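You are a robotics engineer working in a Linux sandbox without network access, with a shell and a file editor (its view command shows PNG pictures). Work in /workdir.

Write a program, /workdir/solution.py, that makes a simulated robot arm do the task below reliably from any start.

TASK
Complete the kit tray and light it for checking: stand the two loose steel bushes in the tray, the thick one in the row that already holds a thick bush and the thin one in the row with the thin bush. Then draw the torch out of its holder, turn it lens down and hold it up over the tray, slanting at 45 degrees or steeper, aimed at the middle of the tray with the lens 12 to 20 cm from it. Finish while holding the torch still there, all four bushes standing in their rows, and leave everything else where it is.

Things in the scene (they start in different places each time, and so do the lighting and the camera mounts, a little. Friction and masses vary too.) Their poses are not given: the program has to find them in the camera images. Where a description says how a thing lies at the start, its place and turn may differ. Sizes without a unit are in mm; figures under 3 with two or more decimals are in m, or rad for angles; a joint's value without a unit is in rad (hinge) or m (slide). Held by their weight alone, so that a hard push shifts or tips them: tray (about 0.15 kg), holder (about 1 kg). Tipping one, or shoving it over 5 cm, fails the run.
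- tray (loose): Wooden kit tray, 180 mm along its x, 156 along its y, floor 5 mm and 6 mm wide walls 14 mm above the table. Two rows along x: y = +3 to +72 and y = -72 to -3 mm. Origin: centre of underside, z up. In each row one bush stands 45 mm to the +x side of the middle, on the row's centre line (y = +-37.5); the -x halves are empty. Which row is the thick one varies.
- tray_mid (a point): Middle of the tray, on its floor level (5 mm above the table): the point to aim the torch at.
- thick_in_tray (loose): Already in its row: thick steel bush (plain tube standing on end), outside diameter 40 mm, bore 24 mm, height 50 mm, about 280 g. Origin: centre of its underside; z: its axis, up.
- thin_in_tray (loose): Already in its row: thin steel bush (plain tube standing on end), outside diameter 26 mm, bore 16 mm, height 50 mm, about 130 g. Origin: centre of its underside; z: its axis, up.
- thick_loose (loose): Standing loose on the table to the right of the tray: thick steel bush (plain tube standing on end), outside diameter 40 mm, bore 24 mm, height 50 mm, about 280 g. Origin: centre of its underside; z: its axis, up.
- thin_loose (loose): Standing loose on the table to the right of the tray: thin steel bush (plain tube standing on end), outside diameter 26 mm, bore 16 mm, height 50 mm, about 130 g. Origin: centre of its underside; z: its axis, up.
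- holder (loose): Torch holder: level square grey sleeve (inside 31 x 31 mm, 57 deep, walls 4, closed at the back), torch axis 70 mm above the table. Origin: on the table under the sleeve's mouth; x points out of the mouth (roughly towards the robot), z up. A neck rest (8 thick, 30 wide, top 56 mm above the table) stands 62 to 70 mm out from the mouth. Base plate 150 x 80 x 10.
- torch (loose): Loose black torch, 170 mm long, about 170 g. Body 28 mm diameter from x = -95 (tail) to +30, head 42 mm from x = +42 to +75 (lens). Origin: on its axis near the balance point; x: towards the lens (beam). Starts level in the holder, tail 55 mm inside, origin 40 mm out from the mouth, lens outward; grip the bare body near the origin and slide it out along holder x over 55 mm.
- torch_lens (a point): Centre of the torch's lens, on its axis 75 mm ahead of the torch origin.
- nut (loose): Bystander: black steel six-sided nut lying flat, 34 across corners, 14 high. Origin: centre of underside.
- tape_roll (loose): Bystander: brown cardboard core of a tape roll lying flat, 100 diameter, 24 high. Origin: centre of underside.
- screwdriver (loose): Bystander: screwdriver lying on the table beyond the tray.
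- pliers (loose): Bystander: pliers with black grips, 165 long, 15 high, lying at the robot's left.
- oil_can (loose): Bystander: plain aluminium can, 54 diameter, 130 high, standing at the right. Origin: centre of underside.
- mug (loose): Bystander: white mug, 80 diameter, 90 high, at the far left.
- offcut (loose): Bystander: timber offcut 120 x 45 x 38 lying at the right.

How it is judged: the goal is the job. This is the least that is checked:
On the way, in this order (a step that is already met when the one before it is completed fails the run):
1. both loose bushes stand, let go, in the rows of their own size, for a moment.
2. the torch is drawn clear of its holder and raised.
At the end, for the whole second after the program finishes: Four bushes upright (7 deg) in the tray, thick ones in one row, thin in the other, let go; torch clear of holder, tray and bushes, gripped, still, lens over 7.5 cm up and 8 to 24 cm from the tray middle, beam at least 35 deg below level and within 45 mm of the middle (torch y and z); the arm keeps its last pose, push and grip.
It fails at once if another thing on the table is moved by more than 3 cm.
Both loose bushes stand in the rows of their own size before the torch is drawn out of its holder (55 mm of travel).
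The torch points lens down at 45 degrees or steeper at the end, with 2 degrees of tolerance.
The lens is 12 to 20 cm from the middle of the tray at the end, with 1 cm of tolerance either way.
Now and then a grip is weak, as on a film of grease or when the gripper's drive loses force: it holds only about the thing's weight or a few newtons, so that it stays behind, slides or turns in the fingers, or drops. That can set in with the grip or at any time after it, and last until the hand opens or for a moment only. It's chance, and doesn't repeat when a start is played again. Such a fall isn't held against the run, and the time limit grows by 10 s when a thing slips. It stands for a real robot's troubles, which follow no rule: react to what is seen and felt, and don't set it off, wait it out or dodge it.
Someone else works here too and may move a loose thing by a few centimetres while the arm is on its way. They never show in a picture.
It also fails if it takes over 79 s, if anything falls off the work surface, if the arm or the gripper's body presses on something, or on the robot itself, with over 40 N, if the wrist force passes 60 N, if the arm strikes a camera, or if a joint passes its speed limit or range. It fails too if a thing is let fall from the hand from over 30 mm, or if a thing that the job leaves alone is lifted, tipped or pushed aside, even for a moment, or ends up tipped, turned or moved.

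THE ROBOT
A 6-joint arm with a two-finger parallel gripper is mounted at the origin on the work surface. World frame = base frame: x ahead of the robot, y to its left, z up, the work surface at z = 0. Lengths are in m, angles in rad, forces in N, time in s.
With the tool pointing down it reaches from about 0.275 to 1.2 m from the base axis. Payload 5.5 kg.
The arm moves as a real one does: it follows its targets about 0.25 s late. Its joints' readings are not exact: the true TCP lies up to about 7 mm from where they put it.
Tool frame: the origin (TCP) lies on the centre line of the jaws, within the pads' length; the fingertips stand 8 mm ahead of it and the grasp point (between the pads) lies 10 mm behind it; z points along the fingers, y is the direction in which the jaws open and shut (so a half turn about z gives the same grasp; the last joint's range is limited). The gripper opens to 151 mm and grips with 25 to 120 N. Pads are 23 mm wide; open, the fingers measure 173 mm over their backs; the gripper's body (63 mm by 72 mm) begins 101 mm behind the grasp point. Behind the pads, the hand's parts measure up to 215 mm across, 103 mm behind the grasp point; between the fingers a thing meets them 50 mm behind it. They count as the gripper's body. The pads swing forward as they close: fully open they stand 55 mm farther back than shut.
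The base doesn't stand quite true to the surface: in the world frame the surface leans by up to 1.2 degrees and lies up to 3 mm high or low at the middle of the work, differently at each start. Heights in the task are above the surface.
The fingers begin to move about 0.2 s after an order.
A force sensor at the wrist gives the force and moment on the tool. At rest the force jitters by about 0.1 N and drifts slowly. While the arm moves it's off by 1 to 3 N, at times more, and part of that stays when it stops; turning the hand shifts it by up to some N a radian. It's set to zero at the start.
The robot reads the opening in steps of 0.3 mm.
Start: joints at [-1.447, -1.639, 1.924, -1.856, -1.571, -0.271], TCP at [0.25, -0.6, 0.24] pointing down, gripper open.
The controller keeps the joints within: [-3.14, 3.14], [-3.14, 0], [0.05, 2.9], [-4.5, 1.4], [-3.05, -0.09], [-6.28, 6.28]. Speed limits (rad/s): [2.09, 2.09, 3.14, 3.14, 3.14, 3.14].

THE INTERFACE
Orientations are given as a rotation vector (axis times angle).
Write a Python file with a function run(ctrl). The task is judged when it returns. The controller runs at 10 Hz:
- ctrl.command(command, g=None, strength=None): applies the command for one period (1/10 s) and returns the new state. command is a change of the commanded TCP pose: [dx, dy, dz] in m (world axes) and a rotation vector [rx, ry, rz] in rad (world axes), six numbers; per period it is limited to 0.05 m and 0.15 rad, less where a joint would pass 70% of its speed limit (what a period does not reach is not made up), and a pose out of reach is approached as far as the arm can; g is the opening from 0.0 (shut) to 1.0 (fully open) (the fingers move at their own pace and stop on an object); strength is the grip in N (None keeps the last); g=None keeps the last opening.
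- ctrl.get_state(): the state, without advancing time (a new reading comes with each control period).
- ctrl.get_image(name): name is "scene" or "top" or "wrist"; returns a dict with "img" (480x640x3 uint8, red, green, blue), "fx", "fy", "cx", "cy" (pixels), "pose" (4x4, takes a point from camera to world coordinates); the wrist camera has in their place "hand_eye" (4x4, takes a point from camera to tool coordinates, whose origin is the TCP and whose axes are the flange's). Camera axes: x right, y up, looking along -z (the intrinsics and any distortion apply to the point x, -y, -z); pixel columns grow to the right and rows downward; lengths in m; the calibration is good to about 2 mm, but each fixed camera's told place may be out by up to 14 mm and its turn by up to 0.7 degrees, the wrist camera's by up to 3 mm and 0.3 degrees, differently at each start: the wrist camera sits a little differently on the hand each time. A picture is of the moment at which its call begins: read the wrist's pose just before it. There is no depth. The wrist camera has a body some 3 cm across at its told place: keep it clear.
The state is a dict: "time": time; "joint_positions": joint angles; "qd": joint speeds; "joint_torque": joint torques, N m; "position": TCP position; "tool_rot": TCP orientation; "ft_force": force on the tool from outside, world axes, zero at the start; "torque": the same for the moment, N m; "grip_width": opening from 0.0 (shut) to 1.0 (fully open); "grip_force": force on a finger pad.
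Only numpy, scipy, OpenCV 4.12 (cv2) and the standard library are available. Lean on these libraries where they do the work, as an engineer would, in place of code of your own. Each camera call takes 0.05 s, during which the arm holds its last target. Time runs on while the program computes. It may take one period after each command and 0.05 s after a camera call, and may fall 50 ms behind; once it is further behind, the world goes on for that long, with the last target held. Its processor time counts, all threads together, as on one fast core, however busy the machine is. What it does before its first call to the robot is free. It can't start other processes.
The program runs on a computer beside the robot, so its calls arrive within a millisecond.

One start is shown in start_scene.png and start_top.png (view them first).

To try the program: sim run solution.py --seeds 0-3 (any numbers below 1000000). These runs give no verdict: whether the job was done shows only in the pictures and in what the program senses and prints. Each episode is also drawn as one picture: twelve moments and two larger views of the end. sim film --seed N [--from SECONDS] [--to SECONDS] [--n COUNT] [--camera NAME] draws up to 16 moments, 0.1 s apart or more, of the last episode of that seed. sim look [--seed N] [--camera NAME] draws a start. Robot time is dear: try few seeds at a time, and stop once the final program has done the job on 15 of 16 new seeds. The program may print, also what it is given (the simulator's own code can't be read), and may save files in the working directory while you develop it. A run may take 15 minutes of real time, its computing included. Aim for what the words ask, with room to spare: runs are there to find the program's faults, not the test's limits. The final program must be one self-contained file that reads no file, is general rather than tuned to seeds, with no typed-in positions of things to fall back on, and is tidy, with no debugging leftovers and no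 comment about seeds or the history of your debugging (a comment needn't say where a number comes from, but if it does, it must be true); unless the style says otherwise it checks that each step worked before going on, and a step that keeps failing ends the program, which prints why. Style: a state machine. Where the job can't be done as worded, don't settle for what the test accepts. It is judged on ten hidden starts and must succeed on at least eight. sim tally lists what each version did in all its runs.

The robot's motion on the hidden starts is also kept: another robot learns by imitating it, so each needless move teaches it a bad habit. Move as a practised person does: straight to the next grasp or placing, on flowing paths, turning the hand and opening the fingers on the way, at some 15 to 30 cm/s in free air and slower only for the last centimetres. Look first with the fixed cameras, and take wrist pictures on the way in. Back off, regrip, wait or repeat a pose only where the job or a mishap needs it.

View /workdir/start_scene.png

View /workdir/start_top.png

```bash
cd /workdir; ls -la; sim --help; sim run --help; sim film --help; sim look --help; nproc; python3 -V
```

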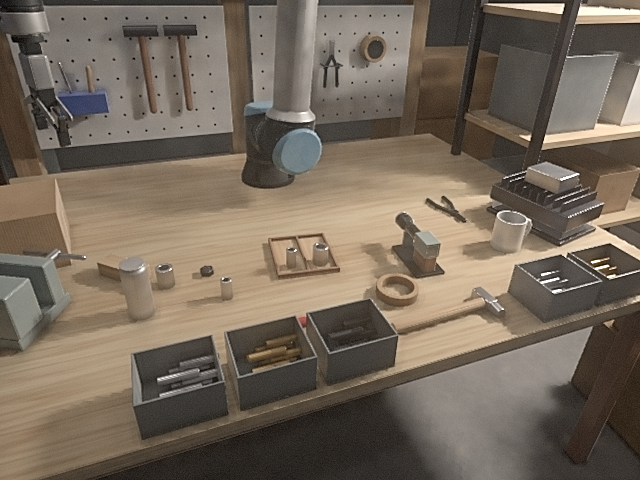

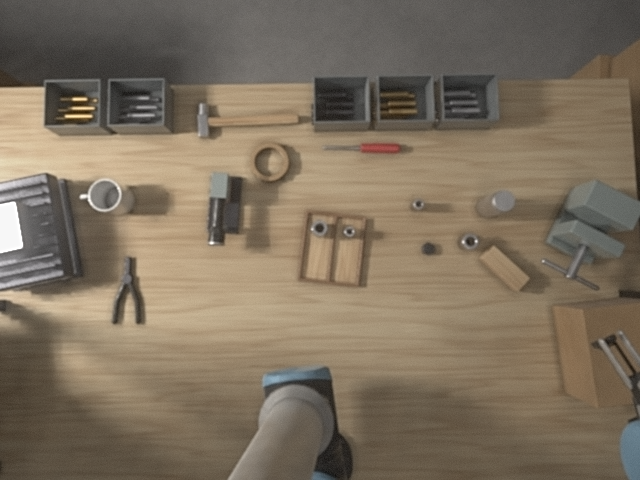

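```text
total 864
drwxr-xr-x  3 agent agent   4096 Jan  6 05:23 .
drwxr-xr-x 23 root  root    4096 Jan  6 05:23 ..
drwxr-xr-x  2 agent agent   4096 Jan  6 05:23 pics
-rw-r--r--  1 agent agent 463850 Jan  1  1970 start_scene.png
-rw-r--r--  1 agent agent 402288 Jan  1  1970 start_top.png
usage: sim [-h] {run,look,film,tally} ...

positional arguments:
  {run,look,film,tally}

options:
  -h, --help            show this help message and exit
usage: sim run [-h] [--seeds SEEDS] [--film] program

positional arguments:
  program

options:
  -h, --help     show this help message and exit
  --seeds SEEDS
  --film
usage: sim film [-h] [--seed SEED] [--from START] [--to STOP] [--n N]
                [--camera CAMERA]

options:
  -h, --help       show this help message and exit
  --seed SEED
  --from START
  --to STOP
  --n N
  --camera CAMERA
usage: sim look [-h] [--seed SEED] [--camera CAMERA]

options:
  -h, --help       show this help message and exit
  --seed SEED
  --camera CAMERA
4
Python 3.13.15
```

```bash
cd /workdir; mkdir -p data; cat > cap.py <<'E'
import numpy as np, pickle, os, time
def run(ctrl):
    s=ctrl.get_state()
    d={'state':s}
    for n in ('scene','top','wrist'):
        d[n]=ctrl.get_image(n)
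        print(n,{k:v for k,v in d[n].items() if k!='img'})
    d['top2']=ctrl.get_image('top')
    print(s, dir(ctrl))
    pickle.dump(d,open('data/cap_%d.pkl'%(time.time()*1000),'wb'))
E
sim run cap.py --seeds 0-1; ls data pics
```

```text
seed 0: ran (1.5 s)
  peaks (forces smoothed over 0.04 s; joint_speed as a share of its limit): {'wrist_N': 0.03, 'joint_speed': 0.0}
  printed:
    scene {'fx': 463.21226642194017, 'fy': 463.21226642194017, 'cx': 325.79281798439297, 'cy': 234.1987026494159, 'pose': array([[ 0.39192326, -0.48144775,  0.78396698,  1.48447351],
           [ 0.91982862,  0.18871418, -0.34395098, -0.40287371],
           [ 0.01764874,  0.85591765,  0.51681089,  0.68367447],
           [ 0.        ,  0.        ,  0.        ,  1.        ]])}
    top {'fx': 496.48760095672634, 'fy': 496.48760095672634, 'cx': 317.1303117315475, 'cy': 234.2532930420839, 'pose': array([[-0.01302852,  0.99382471, -0.1101939 ,  0.44983857],
           [-0.99986545, -0.01404705, -0.00847179, -0.02665344],
           [-0.00996737,  0.11006869,  0.993874  ,  1.28819563],
           [ 0.        ,  0.        ,  0.        ,  1.        ]])}
    wrist {'fx': 388.3700895791142, 'fy': 388.3700895791142, 'cx': 312.6297069258109, 'cy': 235.60653971811453, 'hand_eye': array([[-8.55271820e-04,  9.48300034e-01,  3.17374092e-01,
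             8.64058641e-02],
           [ 9.99999629e-01,  7.77398459e-04,  3.72004270e-04,
             8.17347792e-03],
           [ 1.06045531e-04,  3.17374292e-01, -9.48300347e-01,
            -2.15114480e-01],
           [ 0.00000000e+00,  0.00000000e+00,  0.00000000e+00,
             1.00000000e+00]])}
    {'time': 0.0, 'joint_positions': array([-1.44701351, -1.63870736,  1.92422581, -1.85629477, -1.57079986,
           -0.27103539]), 'qd': array([ 5.92329977e-04, -3.22075494e-04, -7.83009895e-04, -6.53461109e-04,
           -1.07766017e-03, -9.57933301e-05]), 'joint_torque': array([-3.84611971e-01, -3.97370588e+01, -4.72338877e+01, -4.56644977e+00,
           -7.80177734e-03,  9.90423177e-03]), 'position': array([ 0.24999196, -0.60000326,  0.23999762]), 'tool_rot': array([-2.61397602e+00,  1.74259953e+00,  2.47297724e-05]), 'ft_force': array([0., 0., 0.]), 'torque': array([-3.72108151e-05, -5.23568056e-04,  3.16711762e-04]), 'grip_force': 0.0, 'grip_width': 0.9990716180371354} ['MotionError', '__class__', '__delattr__', '__dict__', '__dir__', '__doc__', '__eq__', '__format__', '__ge__', '__getattribute__', '__getstate__', '__gt__', '__hash__', '__init__', '__init_subclass__', '__le__', '__lt__', '__module__', '__ne__', '__new__', '__reduce__', '__reduce_ex__', '__repr__', '__setattr__', '__sizeof__', '__str__', '__subclasshook__', '__weakref__', 'command', 'get_image', 'get_state']
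seed 1: ran (1.5 s)
  peaks (forces smoothed over 0.04 s; joint_speed as a share of its limit): {'wrist_N': 0.04, 'joint_speed': 0.0}
  printed:
    scene {'fx': 463.21226642194017, 'fy': 463.21226642194017, 'cx': 325.79281798439297, 'cy': 234.1987026494159, 'pose': array([[ 0.40987597, -0.4462512 ,  0.79552596,  1.50094098],
           [ 0.91213177,  0.19654277, -0.35970346, -0.41362229],
           [ 0.00416323,  0.87305831,  0.48759805,  0.62470517],
           [ 0.        ,  0.        ,  0.        ,  1.        ]])}
    top {'fx': 496.48760095672634, 'fy': 496.48760095672634, 'cx': 317.1303117315475, 'cy': 234.2532930420839, 'pose': array([[-0.01991455,  0.99443928, -0.1034115 ,  0.44355263],
           [-0.99977557, -0.02055485, -0.00512969,  0.0027065 ],
           [-0.00722678,  0.10328613,  0.99462543,  1.30254814],
           [ 0.        ,  0.        ,  0.        ,  1.        ]])}
    wrist {'fx': 388.3700895791142, 'fy': 388.3700895791142, 'cx': 312.6297069258109, 'cy': 235.60653971811453, 'hand_eye': array([[-8.55271820e-04,  9.48300034e-01,  3.17374092e-01,
             8.64057523e-02],
           [ 9.99999629e-01,  7.77398459e-04,  3.72004270e-04,
             8.17343005e-03],
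           [ 1.06045531e-04,  3.17374292e-01, -9.48300347e-01,
            -2.15112866e-01],
           [ 0.00000000e+00,  0.00000000e+00,  0.00000000e+00,
             1.00000000e+00]])}
    {'time': 0.0, 'joint_positions': array([-1.44699721, -1.6386923 ,  1.92420296, -1.8563112 , -1.57079528,
           -0.27099164]), 'qd': array([-4.18255298e-06,  5.09456169e-04, -1.31803039e-03,  3.17792822e-04,
            1.45237518e-03,  7.01158426e-04]), 'joint_torque': array([ 6.83256011e-01, -4.06034673e+01, -4.70558386e+01, -4.53040428e+00,
            7.47482885e-02,  2.27286949e-02]), 'position': array([ 0.25000598, -0.60001876,  0.24000541]), 'tool_rot': array([ 2.61396070e+00, -1.74264114e+00,  5.56485749e-06]), 'ft_force': array([0., 0., 0.]), 'torque': array([0.00606845, 0.0040454 , 0.00228666]), 'grip_force': 0.0, 'grip_width': 0.9990716180371354} ['MotionError', '__class__', '__delattr__', '__dict__', '__dir__', '__doc__', '__eq__', '__format__', '__ge__', '__getattribute__', '__getstate__', '__gt__', '__hash__', '__init__', '__init_subclass__', '__le__', '__lt__', '__module__', '__ne__', '__new__', '__reduce__', '__reduce_ex__', '__repr__', '__setattr__', '__sizeof__', '__str__', '__subclasshook__', '__weakref__', 'command', 'get_image', 'get_state']
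2 run
data:
cap_1799213035265.pkl
cap_1799213035270.pkl

pics:
```

```bash
cd /workdir; sim run cap.py --seeds 2-11 | grep -c ran; cat > v.py <<'E'
import pickle,glob,cv2,numpy as np
fs=sorted(glob.glob('data/cap_*.pkl'))
D=[pickle.load(open(f,'rb')) for f in fs]
for n in ('top','scene'):
  for k in range(2):
    ims=[d[n]['img'] for d in D[k*6:k*6+6]]
    cv2.imwrite(f'm_{n}{k}.png',np.vstack([np.hstack(ims[:3]),np.hstack(ims[3:6])])[...,::-1])
cv2.imwrite('w.png',D[0]['wrist']['img'][...,::-1])
for d in D: print(d['top']['pose'][:3,3],d['scene']['pose'][:3,3])
E
python3 v.py; ls pics; python3 -c "import matplotlib"; python3 -c "import mujoco"
```

```text
10
[ 0.44983857 -0.02665344  1.28819563] [ 1.48447351 -0.40287371  0.68367447]
[0.44355263 0.0027065  1.30254814] [ 1.50094098 -0.41362229  0.62470517]
[ 0.42650326 -0.0094407   1.30880285] [ 1.48945968 -0.40013585  0.67911223]
[ 0.43657431 -0.01165636  1.28951779] [ 1.49462017 -0.41379821  0.66009924]
[ 0.43581283 -0.00382567  1.31366353] [ 1.4986361  -0.39182383  0.6608941 ]
[ 0.43999833 -0.00838793  1.3049149 ] [ 1.50738262 -0.3712469   0.66524604]
[ 0.40472463 -0.03326619  1.2860385 ] [ 1.47029426 -0.41626987  0.64487734]
[0.46699444 0.00548437 1.30343811] [ 1.52656394 -0.39017343  0.63475423]
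[ 0.47826541 -0.01801305  1.3022457 ] [ 1.49735061 -0.39663477  0.66506641]
[0.45918519 0.01179121 1.30980529] [ 1.49560038 -0.37922621  0.6442258 ]
[ 4.18548237e-01 -1.02801344e-03  1.31033806e+00] [ 1.47231424 -0.37229677  0.67140081]
[ 0.48142342 -0.02578497  1.31503433] [ 1.49626386 -0.38809349  0.65384702]
Traceback (most recent call last):
  File "<string>", line 1, in <module>
    import matplotlib
ModuleNotFoundError: No module named 'matplotlib'
```

View /workdir/m_top0.png

View /workdir/m_top1.png

View /workdir/m_scene0.png

View /workdir/w.png

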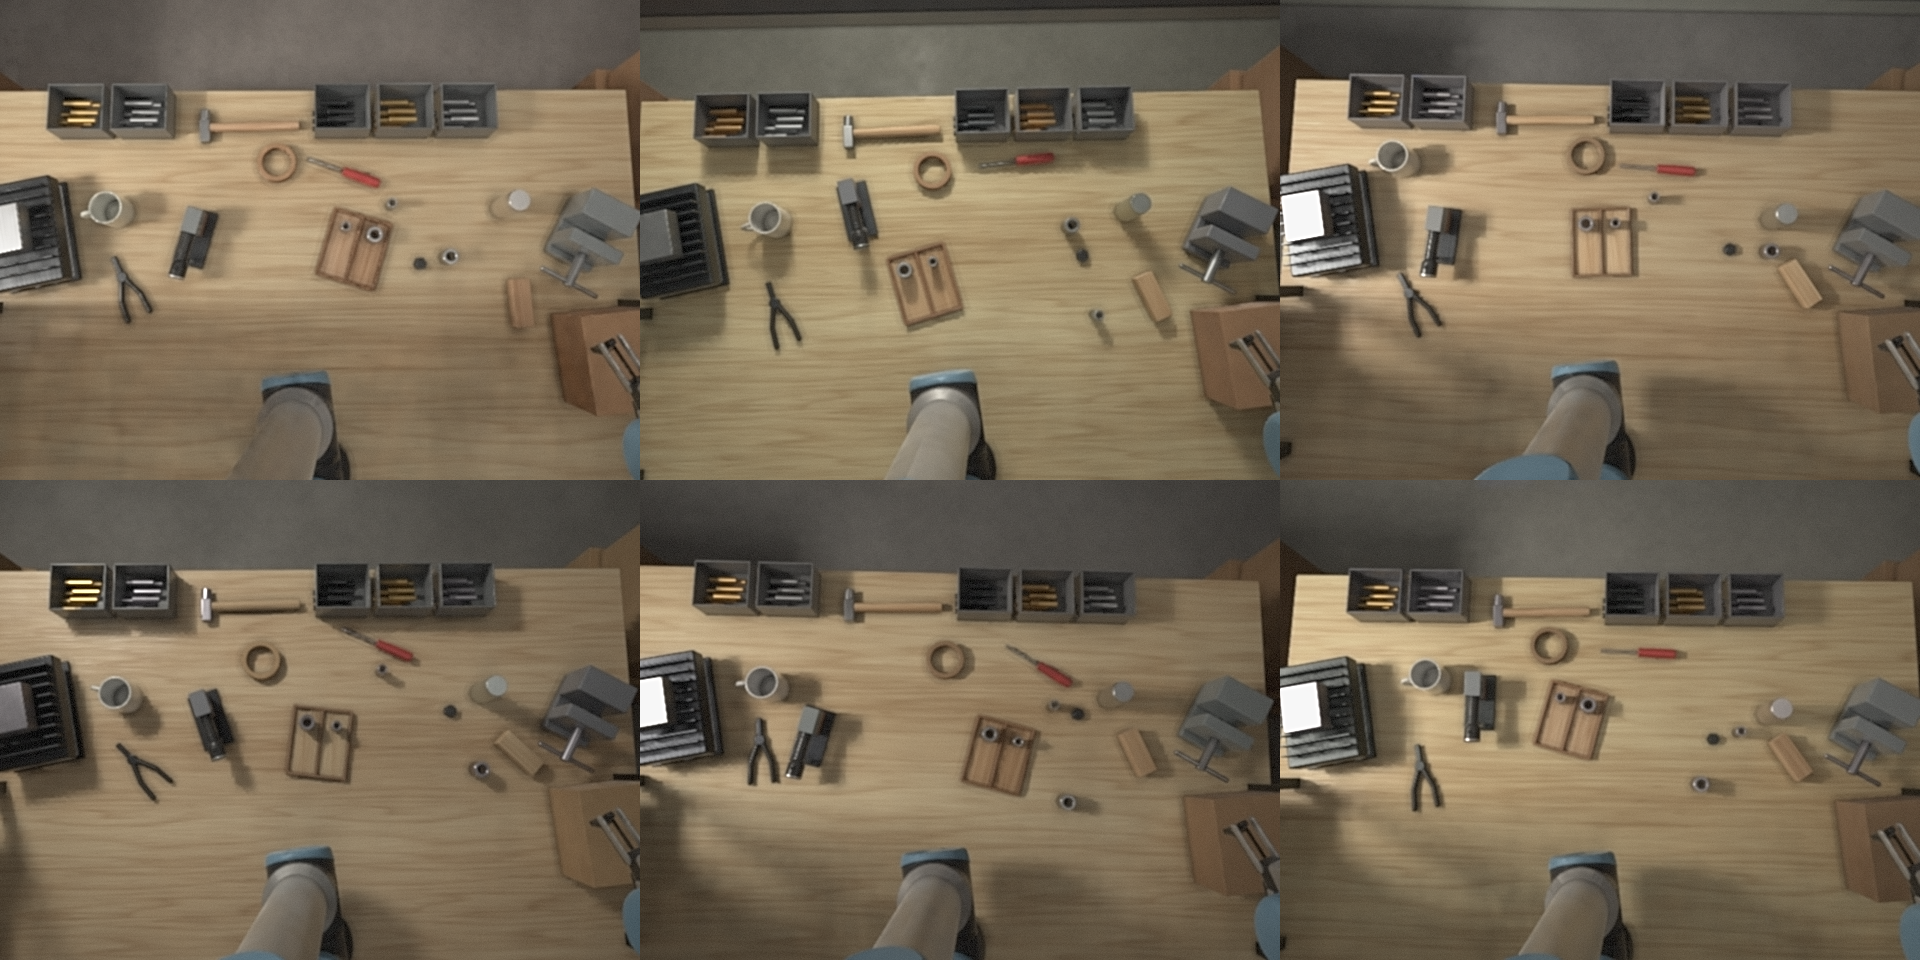

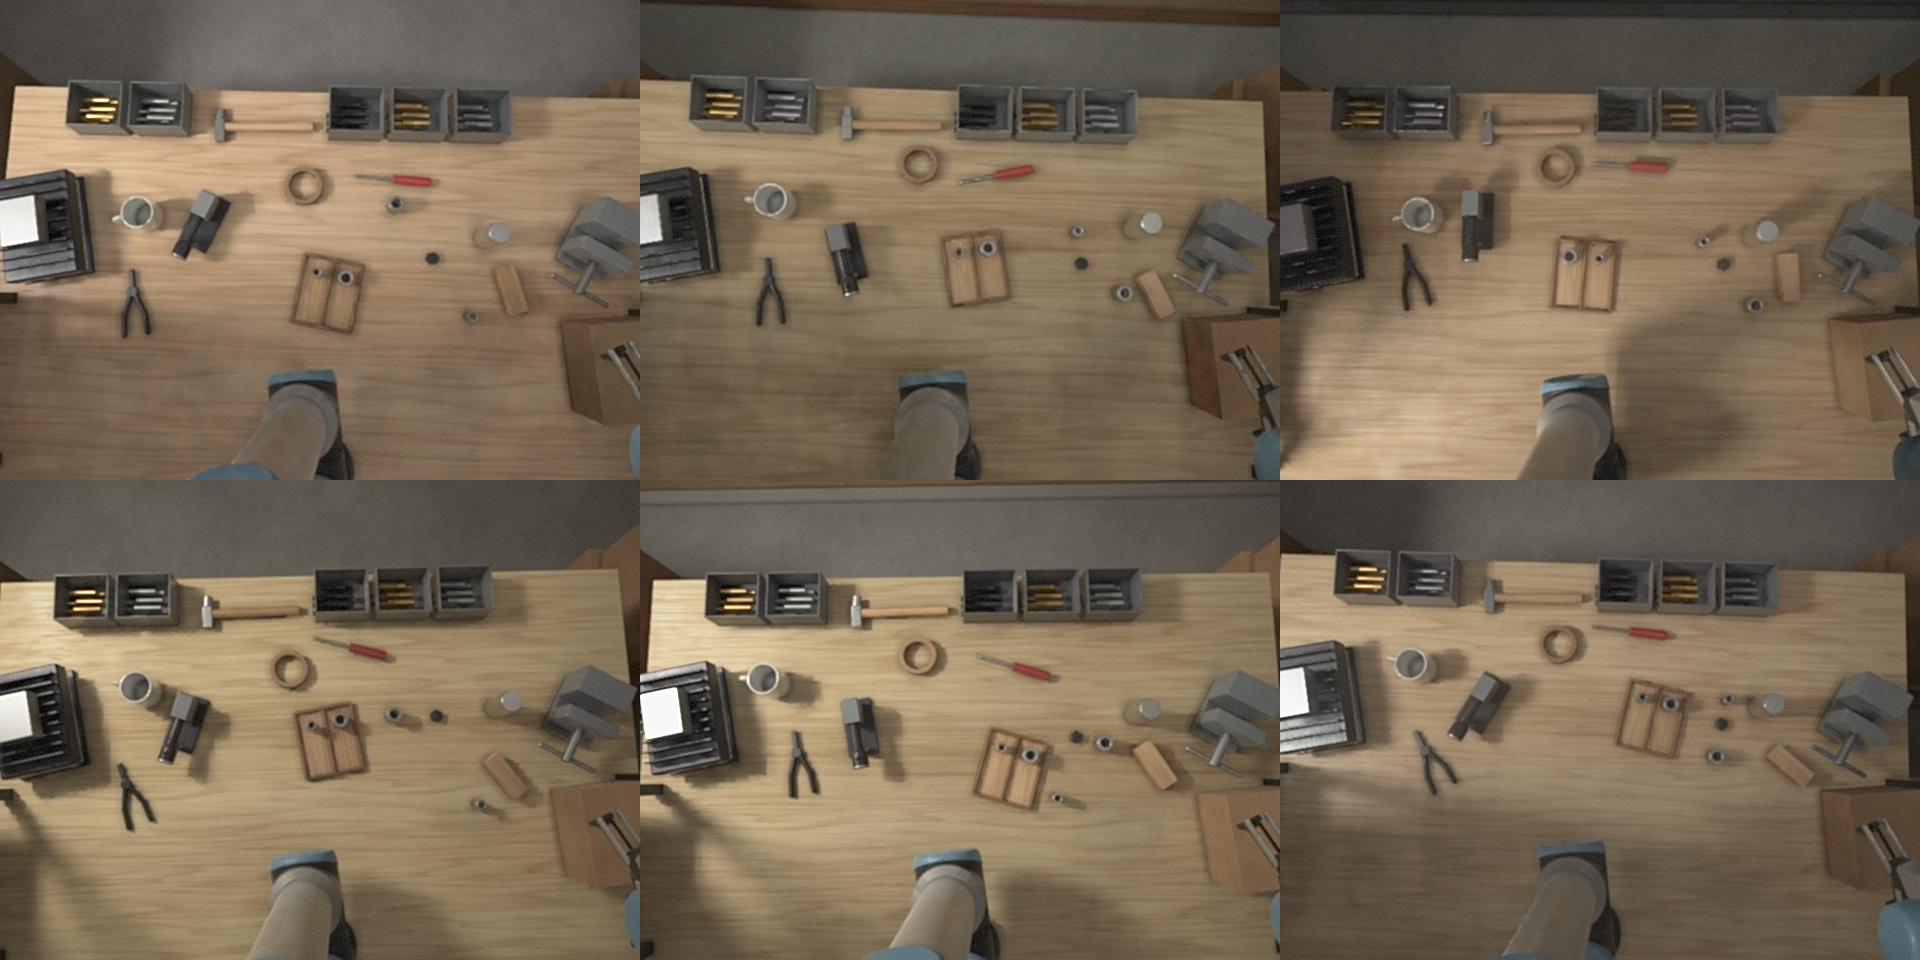

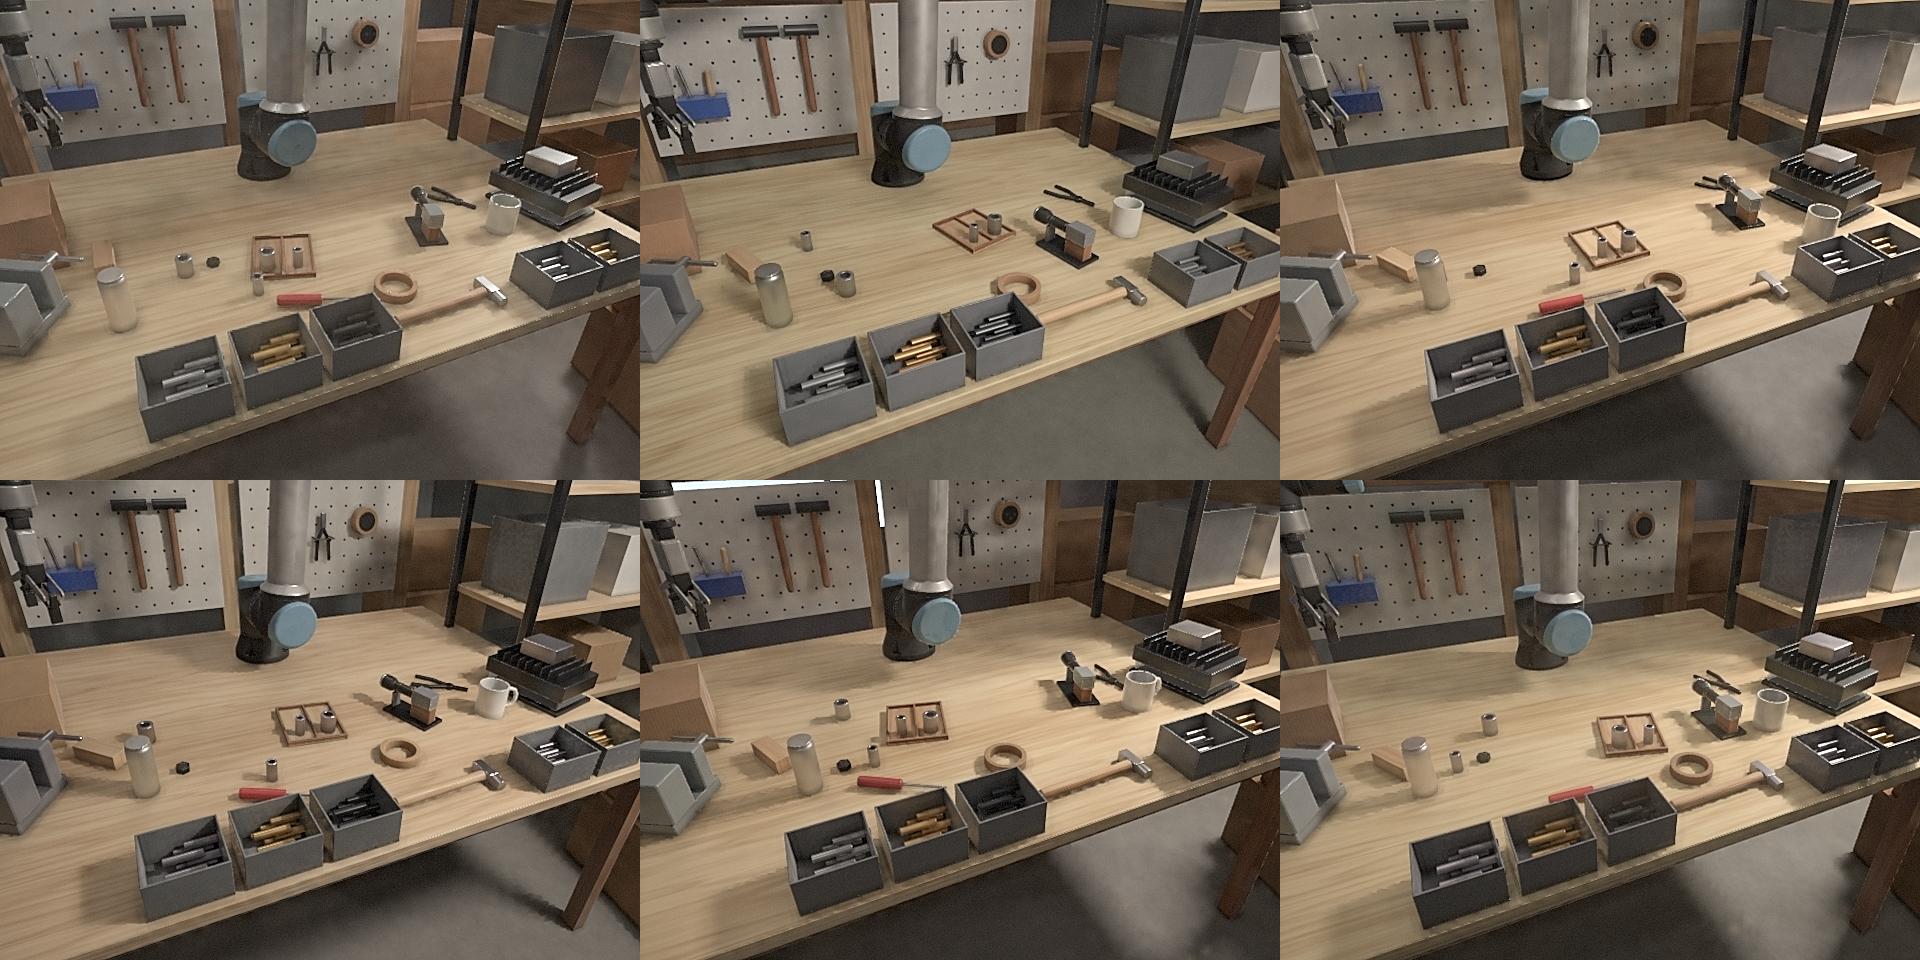

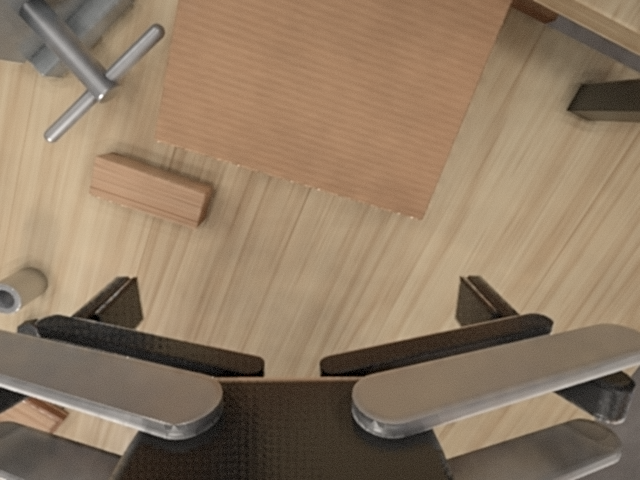

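```bash
cd /workdir; cat > v2.py <<'E'
import pickle,glob,cv2,numpy as np
fs=sorted(glob.glob('data/cap_*.pkl'))
D=[pickle.load(open(f,'rb')) for f in fs]
ims=[cv2.resize(D[i]['top']['img'][160:340,130:540],None,fx=4,fy=4,interpolation=cv2.INTER_CUBIC) for i in (0,6)]
cv2.imwrite('z.png',np.vstack(ims)[...,::-1])
ims=[cv2.resize(D[i]['scene']['img'][170:350,80:490],None,fx=4,fy=4,interpolation=cv2.INTER_CUBIC) for i in (0,3)]
cv2.imwrite('z2.png',np.vstack(ims)[...,::-1])
print(np.std(D[0]['top']['img'].astype(float)-D[0]['top2']['img']))
E
python3 v2.py
```

View /workdir/z.png

View /workdir/z2.png

```text
3.222307893097213
```

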